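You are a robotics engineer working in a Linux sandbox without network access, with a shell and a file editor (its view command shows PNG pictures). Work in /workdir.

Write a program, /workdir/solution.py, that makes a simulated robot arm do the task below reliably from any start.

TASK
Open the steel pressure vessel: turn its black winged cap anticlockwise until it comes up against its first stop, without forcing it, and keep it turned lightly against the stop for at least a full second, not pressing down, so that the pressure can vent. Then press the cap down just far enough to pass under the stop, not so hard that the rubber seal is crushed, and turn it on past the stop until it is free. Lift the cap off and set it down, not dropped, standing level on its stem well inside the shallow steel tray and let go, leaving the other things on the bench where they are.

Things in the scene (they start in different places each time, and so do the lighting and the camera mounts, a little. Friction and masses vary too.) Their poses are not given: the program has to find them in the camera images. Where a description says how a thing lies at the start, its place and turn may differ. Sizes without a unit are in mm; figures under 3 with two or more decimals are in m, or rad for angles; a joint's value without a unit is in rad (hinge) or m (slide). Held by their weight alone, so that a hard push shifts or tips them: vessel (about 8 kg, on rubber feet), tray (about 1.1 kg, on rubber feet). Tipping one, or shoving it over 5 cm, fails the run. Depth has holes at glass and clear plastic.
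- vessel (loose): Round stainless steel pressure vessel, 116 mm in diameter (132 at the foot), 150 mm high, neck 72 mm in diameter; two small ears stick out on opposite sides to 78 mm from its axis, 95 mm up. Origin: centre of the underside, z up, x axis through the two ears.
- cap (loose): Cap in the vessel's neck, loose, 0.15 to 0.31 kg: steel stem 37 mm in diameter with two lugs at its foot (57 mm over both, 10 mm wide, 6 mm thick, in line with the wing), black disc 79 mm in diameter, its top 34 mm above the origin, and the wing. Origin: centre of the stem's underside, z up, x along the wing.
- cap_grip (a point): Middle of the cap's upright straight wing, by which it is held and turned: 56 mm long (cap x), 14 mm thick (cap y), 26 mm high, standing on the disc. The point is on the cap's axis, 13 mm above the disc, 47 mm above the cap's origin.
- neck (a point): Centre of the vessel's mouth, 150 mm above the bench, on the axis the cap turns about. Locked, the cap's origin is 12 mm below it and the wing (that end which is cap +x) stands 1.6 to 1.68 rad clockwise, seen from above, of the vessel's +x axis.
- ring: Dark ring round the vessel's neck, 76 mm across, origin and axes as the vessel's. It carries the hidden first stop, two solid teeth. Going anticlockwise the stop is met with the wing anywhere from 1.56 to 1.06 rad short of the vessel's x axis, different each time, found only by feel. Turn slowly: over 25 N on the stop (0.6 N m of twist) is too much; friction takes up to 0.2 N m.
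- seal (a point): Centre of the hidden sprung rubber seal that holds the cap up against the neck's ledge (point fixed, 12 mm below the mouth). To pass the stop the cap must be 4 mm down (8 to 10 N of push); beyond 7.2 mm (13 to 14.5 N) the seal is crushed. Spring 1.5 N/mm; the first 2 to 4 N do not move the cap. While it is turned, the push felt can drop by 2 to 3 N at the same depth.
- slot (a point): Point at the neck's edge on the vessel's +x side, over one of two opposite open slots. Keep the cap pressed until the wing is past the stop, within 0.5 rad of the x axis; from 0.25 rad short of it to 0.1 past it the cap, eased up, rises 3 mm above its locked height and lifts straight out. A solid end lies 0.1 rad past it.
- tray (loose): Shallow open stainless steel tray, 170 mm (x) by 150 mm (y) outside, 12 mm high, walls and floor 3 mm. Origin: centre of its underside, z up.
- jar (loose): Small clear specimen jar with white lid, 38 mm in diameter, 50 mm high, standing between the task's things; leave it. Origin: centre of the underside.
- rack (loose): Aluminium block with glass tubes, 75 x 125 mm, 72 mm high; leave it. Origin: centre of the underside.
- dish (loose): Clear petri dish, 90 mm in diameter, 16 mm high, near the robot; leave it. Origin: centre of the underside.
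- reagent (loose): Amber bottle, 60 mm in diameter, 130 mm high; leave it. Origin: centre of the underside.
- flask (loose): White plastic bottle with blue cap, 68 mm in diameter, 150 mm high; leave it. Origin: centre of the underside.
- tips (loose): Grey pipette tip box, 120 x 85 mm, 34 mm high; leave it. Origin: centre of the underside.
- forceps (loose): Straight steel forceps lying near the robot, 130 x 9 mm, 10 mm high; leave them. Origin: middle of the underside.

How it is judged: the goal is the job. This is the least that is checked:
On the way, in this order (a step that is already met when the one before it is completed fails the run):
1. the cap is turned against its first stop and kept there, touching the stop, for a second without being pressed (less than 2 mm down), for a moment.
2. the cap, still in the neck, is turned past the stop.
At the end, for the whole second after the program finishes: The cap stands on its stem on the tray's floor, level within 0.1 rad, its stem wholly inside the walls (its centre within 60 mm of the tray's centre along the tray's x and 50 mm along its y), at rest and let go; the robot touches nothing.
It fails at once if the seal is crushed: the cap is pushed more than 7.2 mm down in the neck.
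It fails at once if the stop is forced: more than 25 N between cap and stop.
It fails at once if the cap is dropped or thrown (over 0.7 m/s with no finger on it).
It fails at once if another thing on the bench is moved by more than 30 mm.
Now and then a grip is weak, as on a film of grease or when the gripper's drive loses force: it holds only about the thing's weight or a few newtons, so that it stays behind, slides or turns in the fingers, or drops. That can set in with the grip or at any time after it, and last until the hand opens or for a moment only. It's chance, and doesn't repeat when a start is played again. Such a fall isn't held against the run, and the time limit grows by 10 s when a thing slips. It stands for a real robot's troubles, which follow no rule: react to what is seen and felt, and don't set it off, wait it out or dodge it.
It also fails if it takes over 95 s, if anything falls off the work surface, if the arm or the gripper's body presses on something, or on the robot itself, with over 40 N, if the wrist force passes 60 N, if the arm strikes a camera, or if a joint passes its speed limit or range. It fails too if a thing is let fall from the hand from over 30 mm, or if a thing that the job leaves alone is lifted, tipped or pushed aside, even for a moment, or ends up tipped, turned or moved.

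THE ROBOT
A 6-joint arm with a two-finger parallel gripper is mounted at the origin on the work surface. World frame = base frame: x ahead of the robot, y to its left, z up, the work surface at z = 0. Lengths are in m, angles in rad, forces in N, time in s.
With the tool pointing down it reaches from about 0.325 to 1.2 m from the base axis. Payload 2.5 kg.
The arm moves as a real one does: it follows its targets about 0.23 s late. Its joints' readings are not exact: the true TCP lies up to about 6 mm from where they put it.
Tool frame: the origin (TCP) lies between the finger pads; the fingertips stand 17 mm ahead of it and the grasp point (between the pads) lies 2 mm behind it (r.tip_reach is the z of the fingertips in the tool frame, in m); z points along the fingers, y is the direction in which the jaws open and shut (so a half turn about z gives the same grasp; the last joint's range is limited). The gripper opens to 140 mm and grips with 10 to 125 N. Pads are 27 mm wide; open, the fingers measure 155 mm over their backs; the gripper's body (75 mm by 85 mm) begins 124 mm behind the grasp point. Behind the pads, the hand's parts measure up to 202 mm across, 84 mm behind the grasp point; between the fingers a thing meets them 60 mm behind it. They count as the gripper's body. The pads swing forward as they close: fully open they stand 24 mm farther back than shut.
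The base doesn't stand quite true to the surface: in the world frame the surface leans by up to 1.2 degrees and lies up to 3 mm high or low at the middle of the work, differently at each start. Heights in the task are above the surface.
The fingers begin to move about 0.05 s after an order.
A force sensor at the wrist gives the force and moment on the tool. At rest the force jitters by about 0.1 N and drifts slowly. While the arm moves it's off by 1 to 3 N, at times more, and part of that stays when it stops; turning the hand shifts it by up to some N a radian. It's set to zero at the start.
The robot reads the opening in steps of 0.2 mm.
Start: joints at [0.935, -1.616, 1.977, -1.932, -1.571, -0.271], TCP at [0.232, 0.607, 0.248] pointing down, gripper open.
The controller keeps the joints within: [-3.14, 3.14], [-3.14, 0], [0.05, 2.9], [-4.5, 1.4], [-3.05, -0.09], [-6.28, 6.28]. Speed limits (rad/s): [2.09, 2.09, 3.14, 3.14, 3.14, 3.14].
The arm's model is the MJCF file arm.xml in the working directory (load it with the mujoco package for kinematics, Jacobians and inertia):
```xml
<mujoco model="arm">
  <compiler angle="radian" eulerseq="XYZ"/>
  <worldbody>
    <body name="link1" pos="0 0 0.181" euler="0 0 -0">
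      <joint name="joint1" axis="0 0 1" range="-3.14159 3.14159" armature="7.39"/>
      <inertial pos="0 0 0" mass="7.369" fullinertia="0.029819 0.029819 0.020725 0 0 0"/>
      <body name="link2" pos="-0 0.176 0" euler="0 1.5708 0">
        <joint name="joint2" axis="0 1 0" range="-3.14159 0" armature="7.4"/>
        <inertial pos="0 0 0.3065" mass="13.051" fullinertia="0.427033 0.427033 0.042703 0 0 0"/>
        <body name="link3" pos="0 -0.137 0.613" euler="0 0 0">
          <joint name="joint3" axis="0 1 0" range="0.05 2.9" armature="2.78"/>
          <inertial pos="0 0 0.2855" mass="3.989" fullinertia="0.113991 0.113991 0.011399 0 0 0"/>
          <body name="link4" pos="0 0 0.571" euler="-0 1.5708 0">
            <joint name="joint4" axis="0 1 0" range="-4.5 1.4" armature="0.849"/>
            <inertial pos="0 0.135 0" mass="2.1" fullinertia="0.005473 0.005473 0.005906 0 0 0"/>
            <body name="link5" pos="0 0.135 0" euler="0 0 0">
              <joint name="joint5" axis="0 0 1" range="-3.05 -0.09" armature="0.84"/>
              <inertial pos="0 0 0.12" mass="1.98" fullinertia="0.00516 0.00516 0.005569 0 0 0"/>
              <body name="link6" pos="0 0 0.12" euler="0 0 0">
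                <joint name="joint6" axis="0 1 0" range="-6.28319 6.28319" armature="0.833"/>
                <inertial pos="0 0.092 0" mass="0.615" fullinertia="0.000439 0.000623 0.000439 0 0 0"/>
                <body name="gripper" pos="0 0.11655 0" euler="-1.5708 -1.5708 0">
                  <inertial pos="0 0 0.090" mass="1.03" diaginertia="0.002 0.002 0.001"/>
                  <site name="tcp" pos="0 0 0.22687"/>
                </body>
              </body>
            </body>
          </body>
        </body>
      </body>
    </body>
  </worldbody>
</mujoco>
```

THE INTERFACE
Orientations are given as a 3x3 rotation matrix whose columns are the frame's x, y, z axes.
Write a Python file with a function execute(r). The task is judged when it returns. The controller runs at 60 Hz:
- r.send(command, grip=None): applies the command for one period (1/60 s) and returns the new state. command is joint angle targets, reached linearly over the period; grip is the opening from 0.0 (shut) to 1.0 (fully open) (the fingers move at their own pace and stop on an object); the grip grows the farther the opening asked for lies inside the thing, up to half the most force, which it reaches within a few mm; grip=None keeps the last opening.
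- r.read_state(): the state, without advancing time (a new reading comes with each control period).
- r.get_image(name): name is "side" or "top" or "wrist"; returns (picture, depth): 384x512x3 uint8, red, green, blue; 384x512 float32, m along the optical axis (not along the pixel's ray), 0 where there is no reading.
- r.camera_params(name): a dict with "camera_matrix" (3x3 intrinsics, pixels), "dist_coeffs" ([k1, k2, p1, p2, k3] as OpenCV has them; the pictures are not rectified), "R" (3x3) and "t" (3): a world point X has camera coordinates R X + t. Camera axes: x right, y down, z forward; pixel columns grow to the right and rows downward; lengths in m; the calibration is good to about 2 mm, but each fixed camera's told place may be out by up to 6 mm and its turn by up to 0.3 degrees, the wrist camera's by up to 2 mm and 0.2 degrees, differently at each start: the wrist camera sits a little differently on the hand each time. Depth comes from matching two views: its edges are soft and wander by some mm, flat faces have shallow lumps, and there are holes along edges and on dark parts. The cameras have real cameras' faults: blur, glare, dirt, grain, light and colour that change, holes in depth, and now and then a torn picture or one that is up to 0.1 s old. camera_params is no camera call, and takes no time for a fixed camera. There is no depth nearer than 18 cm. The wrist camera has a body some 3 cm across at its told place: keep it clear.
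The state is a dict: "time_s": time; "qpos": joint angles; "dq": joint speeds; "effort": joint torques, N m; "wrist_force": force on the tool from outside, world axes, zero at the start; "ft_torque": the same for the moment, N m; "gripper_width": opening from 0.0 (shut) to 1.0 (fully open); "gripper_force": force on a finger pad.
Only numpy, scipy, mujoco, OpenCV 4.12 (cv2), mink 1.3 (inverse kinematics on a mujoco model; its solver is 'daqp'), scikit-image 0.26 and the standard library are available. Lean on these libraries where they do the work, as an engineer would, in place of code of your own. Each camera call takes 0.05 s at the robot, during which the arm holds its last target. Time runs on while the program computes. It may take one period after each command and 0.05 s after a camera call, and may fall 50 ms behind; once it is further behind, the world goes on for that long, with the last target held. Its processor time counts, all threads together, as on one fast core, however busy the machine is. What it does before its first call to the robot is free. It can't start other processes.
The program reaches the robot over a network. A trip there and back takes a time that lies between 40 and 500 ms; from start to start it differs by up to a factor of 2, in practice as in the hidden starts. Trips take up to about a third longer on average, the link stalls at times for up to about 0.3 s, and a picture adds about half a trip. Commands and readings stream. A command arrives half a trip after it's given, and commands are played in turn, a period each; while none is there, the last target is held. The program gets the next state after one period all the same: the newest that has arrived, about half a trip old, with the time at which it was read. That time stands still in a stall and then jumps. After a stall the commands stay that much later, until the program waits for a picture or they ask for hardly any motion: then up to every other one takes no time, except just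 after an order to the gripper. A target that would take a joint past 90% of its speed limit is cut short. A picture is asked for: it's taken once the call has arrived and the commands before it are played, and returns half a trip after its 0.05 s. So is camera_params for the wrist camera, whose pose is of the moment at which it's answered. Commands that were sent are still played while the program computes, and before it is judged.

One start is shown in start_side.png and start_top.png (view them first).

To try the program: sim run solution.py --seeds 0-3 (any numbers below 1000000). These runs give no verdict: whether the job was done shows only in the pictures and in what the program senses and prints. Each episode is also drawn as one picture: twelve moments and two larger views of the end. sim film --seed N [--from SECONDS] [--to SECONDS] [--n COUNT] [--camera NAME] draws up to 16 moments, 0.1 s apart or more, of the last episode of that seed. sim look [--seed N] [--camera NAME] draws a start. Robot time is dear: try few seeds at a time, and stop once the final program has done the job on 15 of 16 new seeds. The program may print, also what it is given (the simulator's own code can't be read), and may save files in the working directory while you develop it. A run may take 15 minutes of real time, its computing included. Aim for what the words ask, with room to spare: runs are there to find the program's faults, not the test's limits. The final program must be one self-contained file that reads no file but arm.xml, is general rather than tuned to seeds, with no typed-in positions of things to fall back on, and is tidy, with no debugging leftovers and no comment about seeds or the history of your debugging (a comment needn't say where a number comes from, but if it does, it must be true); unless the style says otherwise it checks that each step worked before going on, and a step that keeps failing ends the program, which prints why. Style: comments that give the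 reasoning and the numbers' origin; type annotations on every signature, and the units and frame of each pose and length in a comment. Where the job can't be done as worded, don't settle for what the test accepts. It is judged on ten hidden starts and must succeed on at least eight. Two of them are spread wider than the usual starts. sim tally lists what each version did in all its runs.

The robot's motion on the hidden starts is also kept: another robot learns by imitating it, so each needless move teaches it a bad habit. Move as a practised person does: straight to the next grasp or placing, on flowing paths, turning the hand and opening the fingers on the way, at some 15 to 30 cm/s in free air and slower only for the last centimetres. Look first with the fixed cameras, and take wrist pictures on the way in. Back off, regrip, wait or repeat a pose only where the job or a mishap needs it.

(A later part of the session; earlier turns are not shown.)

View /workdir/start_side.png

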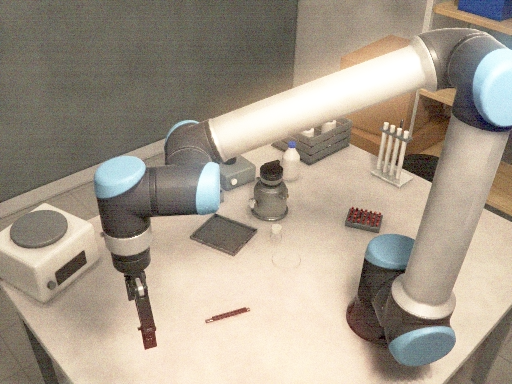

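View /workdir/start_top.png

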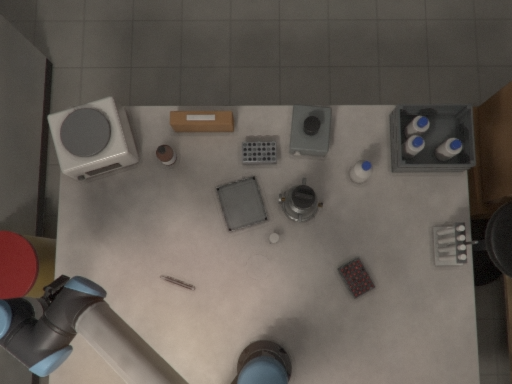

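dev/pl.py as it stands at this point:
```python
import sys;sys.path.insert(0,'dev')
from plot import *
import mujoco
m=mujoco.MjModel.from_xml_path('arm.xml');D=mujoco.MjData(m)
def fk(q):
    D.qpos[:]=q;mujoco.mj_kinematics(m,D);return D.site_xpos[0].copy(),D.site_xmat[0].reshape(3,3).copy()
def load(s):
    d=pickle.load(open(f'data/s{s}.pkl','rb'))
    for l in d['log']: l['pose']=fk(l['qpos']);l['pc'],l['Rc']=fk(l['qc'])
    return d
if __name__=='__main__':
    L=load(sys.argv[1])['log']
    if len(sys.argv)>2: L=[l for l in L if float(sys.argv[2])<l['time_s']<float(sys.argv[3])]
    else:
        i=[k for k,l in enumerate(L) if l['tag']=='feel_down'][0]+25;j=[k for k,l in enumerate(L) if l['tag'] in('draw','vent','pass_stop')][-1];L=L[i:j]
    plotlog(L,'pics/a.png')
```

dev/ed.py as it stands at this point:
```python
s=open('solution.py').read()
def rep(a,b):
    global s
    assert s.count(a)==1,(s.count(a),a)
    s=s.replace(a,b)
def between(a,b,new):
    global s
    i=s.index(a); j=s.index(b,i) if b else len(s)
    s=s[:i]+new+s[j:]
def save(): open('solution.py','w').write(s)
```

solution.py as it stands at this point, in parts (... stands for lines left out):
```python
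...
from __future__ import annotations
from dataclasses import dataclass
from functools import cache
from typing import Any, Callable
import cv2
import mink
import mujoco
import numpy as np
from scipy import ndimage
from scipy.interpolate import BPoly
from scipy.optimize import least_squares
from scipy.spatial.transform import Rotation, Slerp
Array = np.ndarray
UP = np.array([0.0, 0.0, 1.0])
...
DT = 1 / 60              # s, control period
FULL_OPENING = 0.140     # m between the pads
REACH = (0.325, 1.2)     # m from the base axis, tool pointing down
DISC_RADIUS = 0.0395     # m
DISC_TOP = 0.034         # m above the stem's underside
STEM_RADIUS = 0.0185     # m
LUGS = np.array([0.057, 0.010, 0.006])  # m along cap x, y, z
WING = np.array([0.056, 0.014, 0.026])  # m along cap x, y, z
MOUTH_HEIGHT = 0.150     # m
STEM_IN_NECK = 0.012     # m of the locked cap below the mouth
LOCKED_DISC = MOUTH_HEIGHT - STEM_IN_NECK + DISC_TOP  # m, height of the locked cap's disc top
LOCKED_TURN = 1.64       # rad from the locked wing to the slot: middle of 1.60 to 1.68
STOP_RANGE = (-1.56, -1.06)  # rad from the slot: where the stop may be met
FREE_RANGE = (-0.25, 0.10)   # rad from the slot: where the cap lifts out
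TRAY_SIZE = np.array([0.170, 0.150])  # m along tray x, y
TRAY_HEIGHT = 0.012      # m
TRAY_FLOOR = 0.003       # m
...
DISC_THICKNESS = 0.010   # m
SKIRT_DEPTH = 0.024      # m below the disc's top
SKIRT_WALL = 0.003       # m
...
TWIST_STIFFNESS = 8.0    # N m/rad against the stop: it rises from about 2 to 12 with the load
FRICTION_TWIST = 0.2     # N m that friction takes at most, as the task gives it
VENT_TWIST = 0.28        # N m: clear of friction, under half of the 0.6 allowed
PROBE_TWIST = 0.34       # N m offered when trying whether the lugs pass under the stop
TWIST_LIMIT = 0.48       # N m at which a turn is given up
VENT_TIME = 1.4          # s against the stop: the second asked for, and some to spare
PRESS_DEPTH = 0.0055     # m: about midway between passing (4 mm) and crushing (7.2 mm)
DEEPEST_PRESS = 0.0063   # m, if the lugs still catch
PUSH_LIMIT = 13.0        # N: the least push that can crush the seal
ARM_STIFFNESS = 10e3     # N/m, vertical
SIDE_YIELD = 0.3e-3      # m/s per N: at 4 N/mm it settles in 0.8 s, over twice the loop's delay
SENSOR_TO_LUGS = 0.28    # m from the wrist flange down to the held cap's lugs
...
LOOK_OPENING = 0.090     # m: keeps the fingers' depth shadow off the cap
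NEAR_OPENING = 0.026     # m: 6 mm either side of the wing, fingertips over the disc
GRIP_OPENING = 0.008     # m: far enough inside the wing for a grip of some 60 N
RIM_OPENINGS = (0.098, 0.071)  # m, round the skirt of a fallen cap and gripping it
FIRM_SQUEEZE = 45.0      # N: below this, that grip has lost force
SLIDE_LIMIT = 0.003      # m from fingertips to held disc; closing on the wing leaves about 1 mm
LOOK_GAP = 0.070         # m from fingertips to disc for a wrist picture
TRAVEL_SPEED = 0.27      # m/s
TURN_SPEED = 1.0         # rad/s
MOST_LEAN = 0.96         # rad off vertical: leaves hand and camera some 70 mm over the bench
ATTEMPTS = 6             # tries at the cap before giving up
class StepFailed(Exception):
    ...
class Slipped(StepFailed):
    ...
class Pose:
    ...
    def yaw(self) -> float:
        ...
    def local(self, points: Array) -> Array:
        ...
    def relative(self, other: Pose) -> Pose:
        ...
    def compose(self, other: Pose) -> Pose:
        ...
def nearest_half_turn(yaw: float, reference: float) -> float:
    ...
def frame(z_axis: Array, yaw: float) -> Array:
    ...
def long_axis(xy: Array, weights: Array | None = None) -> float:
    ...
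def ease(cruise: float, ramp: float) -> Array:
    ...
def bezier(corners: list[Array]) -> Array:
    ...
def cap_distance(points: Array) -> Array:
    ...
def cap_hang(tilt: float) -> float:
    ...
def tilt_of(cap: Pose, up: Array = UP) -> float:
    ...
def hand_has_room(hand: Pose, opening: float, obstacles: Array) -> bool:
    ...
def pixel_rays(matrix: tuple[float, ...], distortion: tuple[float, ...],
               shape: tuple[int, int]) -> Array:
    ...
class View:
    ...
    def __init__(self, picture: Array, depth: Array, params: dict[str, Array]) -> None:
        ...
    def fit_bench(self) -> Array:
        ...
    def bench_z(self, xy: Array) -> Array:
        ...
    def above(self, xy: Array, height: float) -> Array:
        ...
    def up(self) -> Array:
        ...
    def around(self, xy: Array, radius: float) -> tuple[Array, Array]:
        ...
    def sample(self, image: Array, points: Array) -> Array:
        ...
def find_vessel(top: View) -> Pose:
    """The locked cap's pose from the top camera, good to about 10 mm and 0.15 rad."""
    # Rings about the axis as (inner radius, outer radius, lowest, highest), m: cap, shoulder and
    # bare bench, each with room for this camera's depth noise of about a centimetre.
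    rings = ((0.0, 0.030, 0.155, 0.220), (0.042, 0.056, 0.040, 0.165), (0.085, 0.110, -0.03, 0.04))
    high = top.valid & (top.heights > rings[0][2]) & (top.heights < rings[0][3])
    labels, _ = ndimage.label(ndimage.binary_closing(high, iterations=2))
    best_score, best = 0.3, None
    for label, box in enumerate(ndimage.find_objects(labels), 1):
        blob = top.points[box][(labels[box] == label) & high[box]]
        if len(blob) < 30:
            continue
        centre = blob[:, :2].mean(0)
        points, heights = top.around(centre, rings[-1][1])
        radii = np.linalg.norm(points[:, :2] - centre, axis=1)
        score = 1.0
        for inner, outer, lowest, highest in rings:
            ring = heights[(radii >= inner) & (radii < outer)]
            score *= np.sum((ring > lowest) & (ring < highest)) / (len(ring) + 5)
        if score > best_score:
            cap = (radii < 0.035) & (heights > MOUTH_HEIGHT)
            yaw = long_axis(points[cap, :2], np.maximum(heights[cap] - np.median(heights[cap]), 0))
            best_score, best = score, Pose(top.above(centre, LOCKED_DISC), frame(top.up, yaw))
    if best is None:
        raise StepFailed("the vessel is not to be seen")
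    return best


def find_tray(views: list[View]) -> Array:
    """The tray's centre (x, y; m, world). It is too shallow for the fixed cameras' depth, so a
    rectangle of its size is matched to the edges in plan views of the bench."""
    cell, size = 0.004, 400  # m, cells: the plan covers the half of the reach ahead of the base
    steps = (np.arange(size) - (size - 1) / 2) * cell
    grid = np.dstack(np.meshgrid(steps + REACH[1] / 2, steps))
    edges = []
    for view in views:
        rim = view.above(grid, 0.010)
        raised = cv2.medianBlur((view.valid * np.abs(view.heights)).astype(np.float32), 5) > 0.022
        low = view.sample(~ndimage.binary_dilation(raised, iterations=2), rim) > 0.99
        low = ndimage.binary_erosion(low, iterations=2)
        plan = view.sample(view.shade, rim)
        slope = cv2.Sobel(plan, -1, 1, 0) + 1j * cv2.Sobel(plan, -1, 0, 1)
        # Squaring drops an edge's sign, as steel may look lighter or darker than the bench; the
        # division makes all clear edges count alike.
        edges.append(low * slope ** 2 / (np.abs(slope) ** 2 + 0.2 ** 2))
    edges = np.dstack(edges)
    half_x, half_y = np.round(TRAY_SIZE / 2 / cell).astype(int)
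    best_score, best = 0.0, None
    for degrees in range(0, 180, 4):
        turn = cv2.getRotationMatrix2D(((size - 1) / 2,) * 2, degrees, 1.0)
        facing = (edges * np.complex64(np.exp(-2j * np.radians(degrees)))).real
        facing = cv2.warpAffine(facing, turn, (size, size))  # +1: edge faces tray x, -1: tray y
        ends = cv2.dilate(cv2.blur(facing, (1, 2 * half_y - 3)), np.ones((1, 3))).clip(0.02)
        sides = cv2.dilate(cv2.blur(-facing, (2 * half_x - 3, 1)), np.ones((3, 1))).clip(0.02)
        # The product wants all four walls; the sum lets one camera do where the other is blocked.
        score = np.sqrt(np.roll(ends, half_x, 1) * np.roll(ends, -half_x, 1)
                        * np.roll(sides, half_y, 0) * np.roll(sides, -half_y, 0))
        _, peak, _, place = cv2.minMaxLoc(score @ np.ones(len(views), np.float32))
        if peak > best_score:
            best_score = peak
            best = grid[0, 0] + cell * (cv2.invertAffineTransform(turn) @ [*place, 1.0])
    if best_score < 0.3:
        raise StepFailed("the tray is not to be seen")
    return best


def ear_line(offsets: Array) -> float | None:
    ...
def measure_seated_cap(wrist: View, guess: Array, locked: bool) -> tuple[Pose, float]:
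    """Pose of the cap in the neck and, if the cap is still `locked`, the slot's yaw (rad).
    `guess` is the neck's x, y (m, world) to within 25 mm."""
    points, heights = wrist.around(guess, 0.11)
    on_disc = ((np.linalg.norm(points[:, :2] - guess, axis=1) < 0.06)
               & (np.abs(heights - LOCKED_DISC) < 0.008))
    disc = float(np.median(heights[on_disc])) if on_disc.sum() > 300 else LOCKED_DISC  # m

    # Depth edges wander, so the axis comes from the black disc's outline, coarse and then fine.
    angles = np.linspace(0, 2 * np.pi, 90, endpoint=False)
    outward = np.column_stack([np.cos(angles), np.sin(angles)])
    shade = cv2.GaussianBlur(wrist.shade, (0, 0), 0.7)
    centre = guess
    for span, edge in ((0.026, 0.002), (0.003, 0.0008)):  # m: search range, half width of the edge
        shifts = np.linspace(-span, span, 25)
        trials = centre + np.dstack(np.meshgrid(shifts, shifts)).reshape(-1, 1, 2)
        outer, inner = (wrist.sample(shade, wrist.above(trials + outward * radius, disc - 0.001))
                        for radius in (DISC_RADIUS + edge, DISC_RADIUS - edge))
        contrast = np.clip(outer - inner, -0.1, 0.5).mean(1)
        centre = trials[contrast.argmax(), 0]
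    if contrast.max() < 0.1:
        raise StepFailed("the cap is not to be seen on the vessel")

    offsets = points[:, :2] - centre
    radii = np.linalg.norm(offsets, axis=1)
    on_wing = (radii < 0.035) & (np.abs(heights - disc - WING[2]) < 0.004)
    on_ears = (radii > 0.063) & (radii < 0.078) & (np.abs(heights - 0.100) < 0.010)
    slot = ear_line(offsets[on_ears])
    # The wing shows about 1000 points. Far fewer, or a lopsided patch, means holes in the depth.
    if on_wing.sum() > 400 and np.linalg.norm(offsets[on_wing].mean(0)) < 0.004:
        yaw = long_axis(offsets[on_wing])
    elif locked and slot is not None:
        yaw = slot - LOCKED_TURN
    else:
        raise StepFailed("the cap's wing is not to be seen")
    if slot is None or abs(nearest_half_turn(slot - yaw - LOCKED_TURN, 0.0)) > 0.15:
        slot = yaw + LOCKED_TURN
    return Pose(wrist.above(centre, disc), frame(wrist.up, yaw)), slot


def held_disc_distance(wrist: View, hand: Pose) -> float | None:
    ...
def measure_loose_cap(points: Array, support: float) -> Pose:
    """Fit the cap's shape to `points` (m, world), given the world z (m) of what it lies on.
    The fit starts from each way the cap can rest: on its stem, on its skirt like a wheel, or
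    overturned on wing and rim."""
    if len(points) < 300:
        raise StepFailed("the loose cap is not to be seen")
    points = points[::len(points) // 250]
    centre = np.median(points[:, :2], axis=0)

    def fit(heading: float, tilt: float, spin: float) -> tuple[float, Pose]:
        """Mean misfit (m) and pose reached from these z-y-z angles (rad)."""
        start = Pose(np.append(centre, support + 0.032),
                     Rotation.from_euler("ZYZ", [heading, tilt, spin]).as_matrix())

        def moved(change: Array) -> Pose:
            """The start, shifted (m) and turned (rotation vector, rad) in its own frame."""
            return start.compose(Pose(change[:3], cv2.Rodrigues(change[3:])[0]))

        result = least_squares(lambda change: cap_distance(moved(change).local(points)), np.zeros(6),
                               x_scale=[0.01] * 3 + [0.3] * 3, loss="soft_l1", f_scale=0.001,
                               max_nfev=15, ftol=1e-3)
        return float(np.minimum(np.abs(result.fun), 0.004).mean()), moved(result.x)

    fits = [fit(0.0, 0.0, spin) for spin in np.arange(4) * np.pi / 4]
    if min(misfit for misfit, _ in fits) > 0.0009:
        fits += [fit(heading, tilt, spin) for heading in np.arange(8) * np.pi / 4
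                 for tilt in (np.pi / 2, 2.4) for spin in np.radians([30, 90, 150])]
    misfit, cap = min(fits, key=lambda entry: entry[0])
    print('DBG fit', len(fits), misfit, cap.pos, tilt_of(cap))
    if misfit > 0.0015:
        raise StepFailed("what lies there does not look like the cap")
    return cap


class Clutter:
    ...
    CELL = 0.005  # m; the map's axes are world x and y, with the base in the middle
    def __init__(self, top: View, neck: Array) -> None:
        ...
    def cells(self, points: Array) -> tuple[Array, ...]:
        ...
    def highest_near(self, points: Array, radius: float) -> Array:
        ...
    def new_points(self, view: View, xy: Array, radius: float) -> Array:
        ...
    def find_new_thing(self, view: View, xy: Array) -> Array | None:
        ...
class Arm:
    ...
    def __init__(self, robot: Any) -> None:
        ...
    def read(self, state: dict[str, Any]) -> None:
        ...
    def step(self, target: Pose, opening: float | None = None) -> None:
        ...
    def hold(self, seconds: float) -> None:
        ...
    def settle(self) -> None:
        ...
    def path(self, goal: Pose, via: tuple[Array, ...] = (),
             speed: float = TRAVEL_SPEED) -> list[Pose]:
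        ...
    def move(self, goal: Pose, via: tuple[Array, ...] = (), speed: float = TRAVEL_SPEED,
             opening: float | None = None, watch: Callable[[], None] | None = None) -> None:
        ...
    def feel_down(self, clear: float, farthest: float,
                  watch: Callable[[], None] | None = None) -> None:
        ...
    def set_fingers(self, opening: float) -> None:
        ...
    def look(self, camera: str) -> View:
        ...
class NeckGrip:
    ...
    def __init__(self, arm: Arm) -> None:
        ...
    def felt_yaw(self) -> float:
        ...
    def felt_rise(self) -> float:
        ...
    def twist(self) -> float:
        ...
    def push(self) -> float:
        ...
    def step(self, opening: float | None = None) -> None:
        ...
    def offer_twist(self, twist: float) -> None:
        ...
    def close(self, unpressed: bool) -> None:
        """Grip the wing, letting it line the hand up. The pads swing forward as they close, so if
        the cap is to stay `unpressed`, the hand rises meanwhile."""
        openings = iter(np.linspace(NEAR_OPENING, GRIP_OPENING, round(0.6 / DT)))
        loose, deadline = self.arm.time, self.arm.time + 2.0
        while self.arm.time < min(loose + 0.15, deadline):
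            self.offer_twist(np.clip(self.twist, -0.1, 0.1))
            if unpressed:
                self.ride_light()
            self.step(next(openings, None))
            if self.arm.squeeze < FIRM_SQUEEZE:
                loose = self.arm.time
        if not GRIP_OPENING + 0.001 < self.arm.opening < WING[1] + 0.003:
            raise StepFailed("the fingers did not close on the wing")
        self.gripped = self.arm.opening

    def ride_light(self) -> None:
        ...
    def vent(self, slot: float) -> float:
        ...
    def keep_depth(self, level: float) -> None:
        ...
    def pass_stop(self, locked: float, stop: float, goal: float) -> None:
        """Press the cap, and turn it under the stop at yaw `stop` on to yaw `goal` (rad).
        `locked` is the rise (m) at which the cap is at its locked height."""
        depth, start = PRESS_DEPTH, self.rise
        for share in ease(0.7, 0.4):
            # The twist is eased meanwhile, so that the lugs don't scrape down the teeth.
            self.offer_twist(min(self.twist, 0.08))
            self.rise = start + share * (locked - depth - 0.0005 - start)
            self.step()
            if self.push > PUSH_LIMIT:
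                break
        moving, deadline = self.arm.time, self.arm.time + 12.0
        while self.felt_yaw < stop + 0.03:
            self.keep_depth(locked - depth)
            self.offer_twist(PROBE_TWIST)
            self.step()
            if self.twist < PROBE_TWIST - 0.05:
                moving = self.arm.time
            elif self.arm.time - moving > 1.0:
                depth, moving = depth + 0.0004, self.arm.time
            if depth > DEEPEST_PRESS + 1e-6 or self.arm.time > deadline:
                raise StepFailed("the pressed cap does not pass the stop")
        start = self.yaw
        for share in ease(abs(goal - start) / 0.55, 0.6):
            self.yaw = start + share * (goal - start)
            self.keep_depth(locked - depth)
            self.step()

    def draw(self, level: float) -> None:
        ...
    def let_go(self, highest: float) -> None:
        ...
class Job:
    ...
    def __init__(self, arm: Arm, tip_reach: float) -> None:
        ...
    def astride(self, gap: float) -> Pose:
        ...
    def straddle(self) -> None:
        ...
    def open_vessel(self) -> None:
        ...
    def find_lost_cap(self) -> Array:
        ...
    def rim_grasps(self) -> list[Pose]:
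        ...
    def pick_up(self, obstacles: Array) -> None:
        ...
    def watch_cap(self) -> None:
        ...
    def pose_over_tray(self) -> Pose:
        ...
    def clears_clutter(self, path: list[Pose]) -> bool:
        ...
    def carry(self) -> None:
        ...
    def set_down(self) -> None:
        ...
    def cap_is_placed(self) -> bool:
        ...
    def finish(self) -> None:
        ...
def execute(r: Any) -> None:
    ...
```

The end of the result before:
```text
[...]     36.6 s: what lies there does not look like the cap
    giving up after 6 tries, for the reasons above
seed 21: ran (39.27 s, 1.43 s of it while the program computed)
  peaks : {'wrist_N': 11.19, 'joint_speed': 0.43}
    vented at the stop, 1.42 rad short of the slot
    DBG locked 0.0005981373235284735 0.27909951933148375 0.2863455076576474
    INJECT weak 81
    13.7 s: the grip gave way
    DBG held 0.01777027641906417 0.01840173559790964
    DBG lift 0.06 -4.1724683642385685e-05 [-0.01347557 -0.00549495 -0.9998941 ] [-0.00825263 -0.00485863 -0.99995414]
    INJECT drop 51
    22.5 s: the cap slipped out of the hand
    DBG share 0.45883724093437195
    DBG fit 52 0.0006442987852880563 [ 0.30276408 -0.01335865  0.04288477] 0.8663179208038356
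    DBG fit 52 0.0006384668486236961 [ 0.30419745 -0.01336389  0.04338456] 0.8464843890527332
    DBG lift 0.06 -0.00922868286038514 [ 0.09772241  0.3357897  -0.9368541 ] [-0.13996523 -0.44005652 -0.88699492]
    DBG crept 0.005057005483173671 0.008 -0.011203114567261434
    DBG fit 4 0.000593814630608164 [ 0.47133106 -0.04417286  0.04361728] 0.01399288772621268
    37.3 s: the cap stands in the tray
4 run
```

```bash
cd /workdir; for s in 18 19 20 21; do cp data/s$s.pkl data/sg$s.pkl; done; sim film --seed 19 --from 24 --to 45 --n 12; cat > dev/t9.py <<'E'
import sys;sys.path[:0]=['dev','.']
from pl import *
import glob,os
a=np.hstack([load(s)['pics'][-4][1][0][...,::-1] for s in (18,20)])
b=cv2.imread(max(glob.glob('pics/*19*'),key=os.path.getmtime))
cv2.imwrite('pics/a.png',np.vstack([cv2.resize(a,(b.shape[1],b.shape[1]*384//1024)),b]))
E
python dev/t9.py
```

View /workdir/pics/a.png

```text
picture: /workdir/pics/part_0_19.png
```

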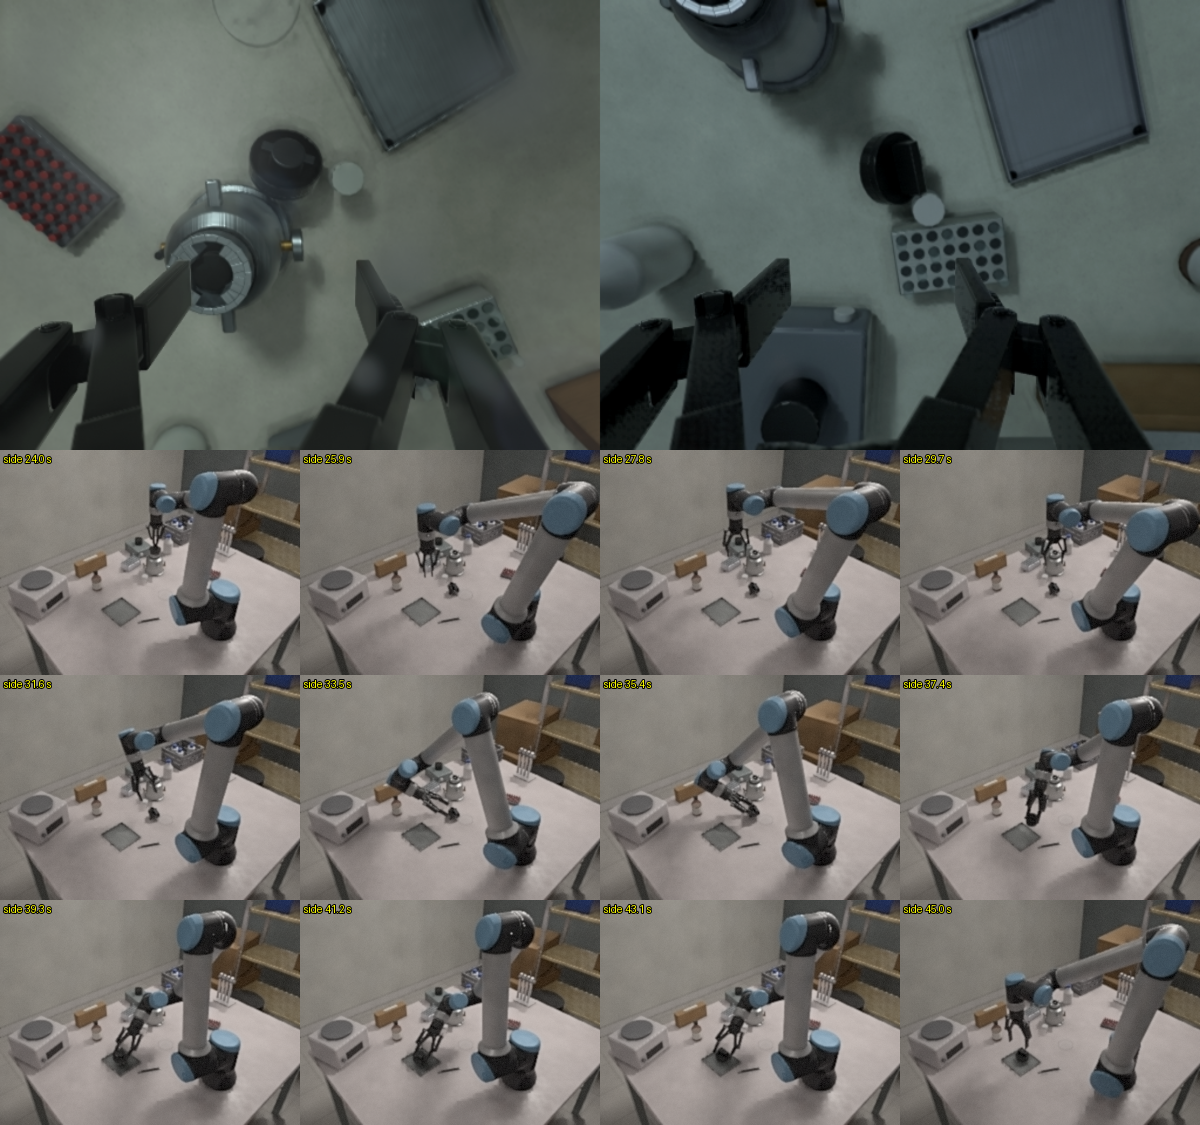

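```bash
cd /workdir; cat > dev/edit5.py <<'E'
from ed import *
import ed
rep("on its stem, on its skirt like a wheel, or\n    overturned on wing and rim.","on its stem, leaning on a lug and the skirt,\n    on the skirt like a wheel, or overturned on wing and rim.")
rep("for tilt in (np.pi / 2, 2.4)","for tilt in (0.85, np.pi / 2, 2.4)")
rep("        while self.felt_yaw < stop + 0.03:\n","        # Blocked, this twist winds the grip up by some 0.02 rad; three times that proves passage.\n        while self.felt_yaw < stop + 0.06:\n")
rep("self.arm.time, self.arm.time + 2.0","self.arm.time, self.arm.time + 1.6")
ed.s=''.join(l for l in ed.s.splitlines(True) if 'DBG' not in l)
save()
E
cp solution.py dev/solution_dbg.py; python dev/edit5.py; cat > dev/t10.py <<'E'
import sys,glob,pickle,numpy as np,types,cv2
src=open('solution.py').read()
src=src.replace("        _, peak, _, place = cv2.minMaxLoc(score @","        ALL.append(cv2.warpAffine(score @ np.ones(len(views), np.float32),turn,(size,size),flags=cv2.WARP_INVERSE_MAP)); G[:]=[grid]\n        _, peak, _, place = cv2.minMaxLoc(score @").replace("        if score > best_score:\n            cap","        VS.append(score)\n        if score > best_score:\n            cap").replace("    if contrast.max() < 0.1","    CS[:]=[contrast.max()]\n    if contrast.max() < 0.1").replace("    # The wing shows","    CS.extend([on_wing.sum(),np.linalg.norm(offsets[on_wing].mean(0))*1e3,slot is not None])\n    # The wing shows")
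S=types.ModuleType('S');sys.modules['S']=S;S.ALL=[];S.G=[];S.VS=[];S.CS=[];exec(src,S.__dict__)
for f in sorted(glob.glob('data/p[01]*'))+sorted(glob.glob('data/s[0-9]*')):
    d=pickle.load(open(f,'rb'))
    if 'pics' in d: vs=[S.View(*x[1],x[2]) for x in d['pics'][:3]]
    else: vs=[S.View(*x[0],x[1]) for x in [d['top'],d['side']]+d.get('w',[])[:1]]
    S.VS.clear();c=S.find_vessel(vs[0]);o=[f[5:9],np.sort(S.VS)[::-1][:2].round(2)]
    for v in (vs[:2],vs[:1],vs[1:2]):
        S.ALL.clear()
        try:t1=S.find_tray(v)
        except S.StepFailed: pass
        if len(v)==2:t=t1
        M=np.max(S.ALL,0);far=np.linalg.norm(S.G[0]-t,axis=2)>.03;o.append(f'{M[~far].max():.2f}/{M[far].max():.2f}')
    o+=[t.round(2),c.pos[:2].round(2)]
    if len(vs)>2:
        p,sl=S.measure_seated_cap(vs[2],c.pos[:2],True);o+=[((p.pos-c.pos)*1e3).round(),round(S.nearest_half_turn(p.yaw-c.yaw,0),2),round(S.nearest_half_turn(sl-p.yaw,1.6),3),[round(float(x),2) for x in S.CS]]
    print(*o)
E
python dev/t10.py; awk 'length>100{print FILENAME": "FNR": "length}' solution.py; wc -l solution.py
```

```bash
cd /workdir; sed -n '1,85p;/^class Job/,$p' solution.py
```

```text
solution.py: 405: 101
solution.py: 878: 102
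solution.py: 927: 101
solution.py: 936: 101
1002 solution.py
Traceback (most recent call last):
  File "/workdir/dev/t10.py", line 12, in <module>
    try:t1=S.find_tray(v)
           ~~~~~~~~~~~^^^
  File "<string>", line 318, in find_tray
ValueError: matmul: Input operand 1 has a mismatch in its core dimension 0, with gufunc signature (n?,k),(k,m?)->(n?,m?) (size 1 is different from 400)
```

```text
"""Vent and open the pressure vessel, and stand its cap in the tray.

The fixed cameras find vessel and tray; a wrist picture on the way in gives the cap's axis,
its wing and the vessel's ears. All work in the neck is then done by feel.

Units are m, rad, s, N and N m. Positions, directions and rotation matrices are in the world
(base) frame unless a comment says otherwise. A yaw is an angle about world z from world x,
anticlockwise seen from above. A "height" is measured from the bench, which leans a little.
"""
from __future__ import annotations

from dataclasses import dataclass
from functools import cache
from typing import Any, Callable

import cv2
import mink
import mujoco
import numpy as np
from scipy import ndimage
from scipy.interpolate import BPoly
from scipy.optimize import least_squares
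from scipy.spatial.transform import Rotation, Slerp

Array = np.ndarray
UP = np.array([0.0, 0.0, 1.0])

# Robot and things, from the task description.
DT = 1 / 60              # s, control period
FULL_OPENING = 0.140     # m between the pads
REACH = (0.325, 1.2)     # m from the base axis, tool pointing down
DISC_RADIUS = 0.0395     # m
DISC_TOP = 0.034         # m above the stem's underside
STEM_RADIUS = 0.0185     # m
LUGS = np.array([0.057, 0.010, 0.006])  # m along cap x, y, z
WING = np.array([0.056, 0.014, 0.026])  # m along cap x, y, z
MOUTH_HEIGHT = 0.150     # m
STEM_IN_NECK = 0.012     # m of the locked cap below the mouth
LOCKED_DISC = MOUTH_HEIGHT - STEM_IN_NECK + DISC_TOP  # m, height of the locked cap's disc top
LOCKED_TURN = 1.64       # rad from the locked wing to the slot: middle of 1.60 to 1.68
STOP_RANGE = (-1.56, -1.06)  # rad from the slot: where the stop may be met
FREE_RANGE = (-0.25, 0.10)   # rad from the slot: where the cap lifts out
TRAY_SIZE = np.array([0.170, 0.150])  # m along tray x, y
TRAY_HEIGHT = 0.012      # m
TRAY_FLOOR = 0.003       # m

# The disc is the lid of a hollow skirt; sizes read off depth pictures of an overturned cap.
DISC_THICKNESS = 0.010   # m
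SKIRT_DEPTH = 0.024      # m below the disc's top
SKIRT_WALL = 0.003       # m

# Work in the neck. The stiffnesses were measured on this robot with the wing gripped.
TWIST_STIFFNESS = 8.0    # N m/rad against the stop: it rises from about 2 to 12 with the load
FRICTION_TWIST = 0.2     # N m that friction takes at most, as the task gives it
VENT_TWIST = 0.28        # N m: clear of friction, under half of the 0.6 allowed
PROBE_TWIST = 0.34       # N m offered when trying whether the lugs pass under the stop
TWIST_LIMIT = 0.48       # N m at which a turn is given up
VENT_TIME = 1.4          # s against the stop: the second asked for, and some to spare
PRESS_DEPTH = 0.0055     # m: about midway between passing (4 mm) and crushing (7.2 mm)
DEEPEST_PRESS = 0.0063   # m, if the lugs still catch
PUSH_LIMIT = 13.0        # N: the least push that can crush the seal
ARM_STIFFNESS = 10e3     # N/m, vertical
SIDE_YIELD = 0.3e-3      # m/s per N: at 4 N/mm it settles in 0.8 s, over twice the loop's delay
SENSOR_TO_LUGS = 0.28    # m from the wrist flange down to the held cap's lugs

# Hand and free motion.
LOOK_OPENING = 0.090     # m: keeps the fingers' depth shadow off the cap
NEAR_OPENING = 0.026     # m: 6 mm either side of the wing, fingertips over the disc
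GRIP_OPENING = 0.008     # m: far enough inside the wing for a grip of some 60 N
RIM_OPENINGS = (0.098, 0.071)  # m, round the skirt of a fallen cap and gripping it
FIRM_SQUEEZE = 45.0      # N: below this, that grip has lost force
SLIDE_LIMIT = 0.003      # m from fingertips to held disc; closing on the wing leaves about 1 mm
LOOK_GAP = 0.070         # m from fingertips to disc for a wrist picture
TRAVEL_SPEED = 0.27      # m/s
TURN_SPEED = 1.0         # rad/s
MOST_LEAN = 0.96         # rad off vertical: leaves hand and camera some 70 mm over the bench
ATTEMPTS = 6             # tries at the cap before giving up


class StepFailed(Exception):
    """A step's check did not hold; the message says why."""


class Slipped(StepFailed):
    """The grip failed with the wing still between the jaws, so it can be renewed on the spot."""
class Job:
    """The steps in order, and what must be remembered to take them up again after a slip."""

    def __init__(self, arm: Arm, tip_reach: float) -> None:
        """Find vessel and tray with the fixed cameras. `tip_reach` is the fingertips' tool z, m."""
        self.arm, self.tip_reach = arm, tip_reach
        self.home = arm.target                # TCP pose at which the arm hides nothing
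        self.top = arm.look("top")
        self.cap = find_vessel(self.top)      # the cap's pose, as last known
        self.neck = self.cap.pos[:2]          # m, world x and y
        self.tray = self.top.above(find_tray([self.top, arm.look("side")]), 0.0)  # m, world
        self.clutter = Clutter(self.top, self.neck)
        self.seated = True                    # the cap is in the neck
        self.slot = 0.0                       # rad, yaw of the vessel's x axis, once seen close up
        self.locked: Array | None = None      # m, world: TCP with the fingertips on the locked cap
        self.stop: float | None = None        # rad from the slot to the stop, once vented
        self.grasp: Pose | None = None        # the seated cap in the tool frame, while astride it
        self.held: Pose | None = None         # the cap in the tool frame, while it is carried
        self.openings = (NEAR_OPENING, GRIP_OPENING)  # m, open and gripping, of the present grasp

    def astride(self, gap: float) -> Pose:
        """TCP pose astride the wing with the fingertips `gap` (m) off the disc, by the nearer of
        the two equal turns of the hand."""
        flip = np.copysign(1.0, self.cap.rot[:, 0] @ self.arm.target.rot[:, 0])
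        return self.cap.compose(Pose(UP * (self.tip_reach + gap), np.diag([flip, -flip, -1.0])))

    def straddle(self) -> None:
        """Come down astride the wing until the fingertips rest on the disc. That gives the pads
        the whole wing, and fixes the cap's height by touch rather than by calibration."""
        self.openings = (NEAR_OPENING, GRIP_OPENING)
        self.arm.move(self.astride(0.0045), speed=0.15, opening=NEAR_OPENING)
        self.arm.feel_down(clear=0.0015, farthest=0.014)

    def open_vessel(self) -> None:
        """From wherever the cap stands in the neck: grip, vent, pass the stop and draw it up."""
        arm = self.arm
        grasp, self.grasp = self.grasp, None
        if grasp is None:
            arm.move(self.astride(LOOK_GAP), opening=LOOK_OPENING)
            arm.settle()
            wrist = arm.look("wrist")
            self.cap, slot = measure_seated_cap(wrist, self.neck, self.locked is None)
            self.tray = wrist.above(self.tray[:2], 0.0)
            if self.locked is None:
                self.slot, self.neck = slot, self.cap.pos[:2]
        self.straddle()
        grasp = grasp or arm.target.relative(self.cap)
        grip = NeckGrip(arm)
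        if self.locked is None:
            self.locked = grip.anchor.copy()
        slot = nearest_half_turn(self.slot, grip.yaw + LOCKED_TURN / 2)
        locked = float((self.locked - grip.anchor) @ grip.up)  # m, as a rise of this grip
        try:
            grip.close(unpressed=self.stop is None)
            if self.stop is None:
                self.stop = grip.vent(slot) - slot
                # Gripped and unpressed, the cap lies against the ledge: depth counts from here.
                self.locked, locked = arm.tcp.pos, grip.felt_rise
                print(f"vented at the stop, {-self.stop:.2f} rad short of the slot")
            if grip.felt_yaw < slot + FREE_RANGE[0] + 0.1:
                grip.pass_stop(locked, slot + self.stop, slot + np.mean(FREE_RANGE))
            # The hand coasts on to about 9 mm; a cap that stays behind rises only 3 mm.
            grip.draw(locked + 0.006)
            distance = held_disc_distance(arm.look("wrist"), arm.tcp)
            if distance is not None and distance > grasp.pos[2] + SLIDE_LIMIT:
                raise Slipped("the cap stayed behind")
            grip.step()  # a last check of the grip before the cap leaves the neck
        except StepFailed as failure:
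            # Let go, the cap is at most at its locked height, or 3 mm over that near the slot.
            highest = locked + (0.003 if grip.yaw > slot + FREE_RANGE[0] - 0.1 else 0.0)
            grip.let_go(highest)
            disc = grip.anchor + grip.up * (highest - self.tip_reach)
            self.cap = Pose(disc, frame(grip.up, grip.yaw))
            if isinstance(failure, Slipped):
                self.grasp = grasp
            raise
        self.seated, self.held = False, grasp

    def find_lost_cap(self) -> Array:
        """Measure the cap that has left the hand. Returns the points (m, world) seen around it."""
        arm = self.arm
        level = frame(-self.top.up, arm.target.yaw)
        place = self.cap.pos[:2]
        # From here the fingers clear a cap on the vessel, and the view is centred on `place`.
        overview = Pose(self.top.above(place - 0.04 * level[:2, 0], 0.28), level)
        arm.move(overview, (np.append(arm.target.pos[:2], overview.pos[2]),), opening=LOOK_OPENING)
        arm.settle()
        wrist = arm.look("wrist")
        points, heights = wrist.around(self.neck, 0.07)
        on_vessel = points[(heights > MOUTH_HEIGHT + 0.012) & (heights < MOUTH_HEIGHT + 0.085)]
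        if len(on_vessel) > 800:
            self.cap = measure_loose_cap(on_vessel, float(wrist.bench_z(self.neck)) + MOUTH_HEIGHT)
            self.seated = self.cap.pos[2] - wrist.bench_z(self.neck) < LOCKED_DISC + 0.007
            return np.empty((0, 3))
        found = self.clutter.find_new_thing(wrist, place)
        if found is None:
            arm.move(Pose(np.append(self.home.pos[:2], overview.pos[2]), level))
            found = self.clutter.find_new_thing(arm.look("top"), place)
        if found is None:
            raise StepFailed("the fallen cap is not to be seen")
        self.cap = Pose(self.top.above(found, 0.0), self.cap.rot)
        if np.linalg.norm(found - arm.target.pos[:2] - 0.04 * level[:2, 0]) > 0.04:
            arm.move(Pose(self.top.above(found - 0.02 * level[:2, 0], 0.22), level))
            arm.settle()
            wrist = arm.look("wrist")
        self.tray = wrist.above(self.tray[:2], 0.0)
        # A cap on its side may still be rolling: it must lie the same in two pictures running.
        for _ in range(8):
            before = self.cap
            self.cap = measure_loose_cap(self.clutter.new_points(wrist, found, 0.065),
                                         float(wrist.bench_z(found)))
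            found = self.cap.pos[:2]
            if np.linalg.norm(self.cap.pos - before.pos) < 0.002:
                points, heights = wrist.around(found, 0.3)
                points = points[(heights > 0.006) & (heights < MOUTH_HEIGHT + 0.02)]
                return points[cap_distance(self.cap.local(points)) > 0.012]
            arm.hold(0.2)
            wrist = arm.look("wrist")
        raise StepFailed("the fallen cap does not come to rest")

    def rim_grasps(self) -> list[Pose]:
        """TCP poses across the level diameter of a fallen cap's skirt. The best comes first: it
        shares the turn that rights the cap equally between picking up and setting down."""
        hinge = np.cross(UP, self.cap.rot[:, 2])
        hinge /= np.linalg.norm(hinge)
        jaws = hinge * np.copysign(1.0, hinge @ self.arm.target.rot[:, 1])
        middle = self.cap.pos - self.cap.rot[:, 2] * SKIRT_DEPTH / 2  # m, world
        grasps = []
        for lean in sorted(np.linspace(-0.5, 1.0, 10) * MOST_LEAN,
                           key=lambda lean: abs(lean - tilt_of(self.cap) / 2)):
            forward = Rotation.from_rotvec(hinge * lean).apply(-UP)
            # Half open, the fingertips reach about 10 mm past the TCP, and so past the middle.
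            grasps.append(Pose(middle, np.column_stack([np.cross(jaws, forward), jaws, forward])))
        return grasps

    def pick_up(self, obstacles: Array) -> None:
        """Take the loose cap: by its wing if it stands, else by the disc's rim. `obstacles` are
        points (m, world) that the hand must keep clear of."""
        arm = self.arm
        standing = tilt_of(self.cap) < 0.45
        self.openings = (NEAR_OPENING, GRIP_OPENING) if standing else RIM_OPENINGS
        grasps = [self.astride(0.0)] if standing else self.rim_grasps()
        grasp = next((one for one in grasps if hand_has_room(one, self.openings[0], obstacles)), None)
        if grasp is None:
            raise StepFailed("there is no room to grip the fallen cap")
        near = grasp.compose(Pose(-0.05 * UP, np.eye(3)))
        arm.move(near, (np.append(near.pos[:2], arm.target.pos[2]),), opening=self.openings[0])
        if standing:
            self.straddle()
        else:
            arm.move(grasp, speed=0.06)
            arm.settle()
        arm.set_fingers(self.openings[1])
        if arm.squeeze < FIRM_SQUEEZE:
            arm.set_fingers(self.openings[0])
            arm.move(near)
            raise StepFailed("the grip on the fallen cap did not take")
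        self.held = arm.target.relative(self.cap)

    def watch_cap(self) -> None:
        """Notice the fingers closing on nothing, and remember where that happened."""
        if self.arm.opening < self.openings[1] + 0.001:
            self.cap, self.held = self.arm.tcp.compose(self.held), None
            raise StepFailed("the cap slipped out of the hand")

    def pose_over_tray(self) -> Pose:
        """TCP pose that holds the cap upright, or as nearly so as the hand has room to lean, 40 mm
        over the tray's middle. The hand turns about the vertical only if it needs the room."""
        cap = self.arm.target.compose(self.held)
        upright = Rotation.align_vectors(self.top.up, cap.rot[:, 2])[0]
        askew = tilt_of(self.held, -UP)  # rad between the cap's axis and the hand's
        for lean in np.linspace(MOST_LEAN, 0.0, 5):
            righting = upright ** (1 - max(askew - lean, 0.0) / max(upright.magnitude(), 1e-6))
            for turn in sorted(np.radians(np.arange(-150, 151, 30)), key=abs):
                swing = Rotation.from_rotvec(self.top.up * turn) * righting
                rot = swing.as_matrix() @ self.arm.target.rot
                down = Pose(self.tray + UP * (TRAY_FLOOR + DISC_TOP) - rot @ self.held.pos, rot)
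                if hand_has_room(down, self.openings[0], self.clutter.points):
                    return Pose(down.pos + UP * 0.04, rot)
        raise StepFailed("there is no room for the hand over the tray")

    def clears_clutter(self, path: list[Pose]) -> bool:
        """Whether hand and cap pass over everything on the bench along these TCP poses."""
        places = np.array([pose.compose(self.held).pos for pose in path])  # m, world
        away = np.linalg.norm(places[:, None, :2] - places[[0, -1], :2], axis=2).min(1) > 0.03
        underside = places[away, 2] - self.top.bench_z(places[away]) - DISC_RADIUS  # m, height
        below = self.clutter.highest_near(places[away], DISC_RADIUS + 0.01)
        return bool(np.all(underside > below + 0.008)) and all(
            hand_has_room(pose, self.openings[1], self.clutter.points) for pose in path[15::15])

    def carry(self) -> None:
        """Lift the cap straight up and swing it over to the tray in the lowest arc that is clear."""
        start, goal = self.arm.target.pos, self.pose_over_tray()
        for lift in np.arange(0.06, 0.23, 0.04):  # m
            rise, fall = (np.append(end[:2], start[2] + lift) for end in (start, goal.pos))
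            if self.clears_clutter(self.arm.path(goal, (rise, rise, fall))):
                break
        self.arm.move(goal, (rise, rise, fall), watch=self.watch_cap)

    def set_down(self) -> None:
        """Lower the cap until the tray's floor is felt, let go, draw back and see that it stands."""
        arm = self.arm
        floor = self.tray[2] + TRAY_FLOOR  # m, world z
        margin = 0.008                     # m over the floor at which the creep begins
        if self.openings != RIM_OPENINGS:
            # One picture shows both the floor and how the cap hangs, so the creep can be short.
            arm.settle()
            wrist = arm.look("wrist")
            heights = wrist.around(self.tray, 0.065)[1]
            if np.sum(heights < TRAY_HEIGHT) > 100:
                floor = float(wrist.bench_z(self.tray) + np.median(heights[heights < TRAY_HEIGHT]))
                margin = 0.003
            # A cap that has slid may slide on; one that is not seen may have slid all the way.
            distance = held_disc_distance(wrist, arm.tcp) or self.tip_reach + WING[2]
            if distance > self.held.pos[2] + SLIDE_LIMIT:
                margin = 0.008
            self.held.pos[2] = distance
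        cap = arm.target.compose(self.held)
        drop = cap.pos[2] - cap_hang(tilt_of(cap, self.top.up)) - floor - margin  # m
        arm.move(Pose(arm.target.pos - UP * drop, arm.target.rot), speed=0.1, watch=self.watch_cap)
        arm.feel_down(clear=0.001, farthest=0.040, watch=self.watch_cap)
        self.cap, self.held = arm.target.compose(self.held), None
        arm.set_fingers(self.openings[0])
        above = Pose(self.tray + UP * (DISC_TOP + self.tip_reach + 0.09),
                     frame(-self.top.up, arm.target.yaw))
        arm.move(above, (arm.target.pos - 0.06 * arm.target.rot[:, 2],),
                 opening=max(self.openings[0], 0.06))
        arm.settle()
        points = self.clutter.new_points(arm.look("wrist"), self.cap.pos, 0.07)
        self.cap = measure_loose_cap(points, floor)
        if not self.cap_is_placed():
            raise StepFailed("the cap does not stand level in the middle of the tray")

    def cap_is_placed(self) -> bool:
        """Whether the cap, as last seen, stands level well inside the tray. 35 mm leaves the fixed
        cameras 15 mm of error within the 50 mm allowed."""
        return bool(tilt_of(self.cap, self.top.up) < 0.1
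                    and np.linalg.norm((self.cap.pos - self.tray)[:2]) < 0.035)

    def finish(self) -> None:
        """Do whatever is left of the job."""
        if self.held is None:
            obstacles = np.empty((0, 3)) if self.seated else self.find_lost_cap()
            if self.seated:
                self.open_vessel()
            elif self.cap_is_placed():
                return
            else:
                self.pick_up(obstacles)
        self.carry()
        self.set_down()


def execute(r: Any) -> None:
    """Do the job with the robot `r`, taking it up again after a mishap."""
    arm = Arm(r)
    job = None
    for _ in range(ATTEMPTS):
        try:
            job = job or Job(arm, float(r.tip_reach))
            job.finish()
        except StepFailed as failure:
            print(f"{arm.time:.1f} s: {failure}")
        else:
            print(f"{arm.time:.1f} s: the cap stands in the tray")
            return
    print(f"giving up after {ATTEMPTS} tries, for the reasons above")
```

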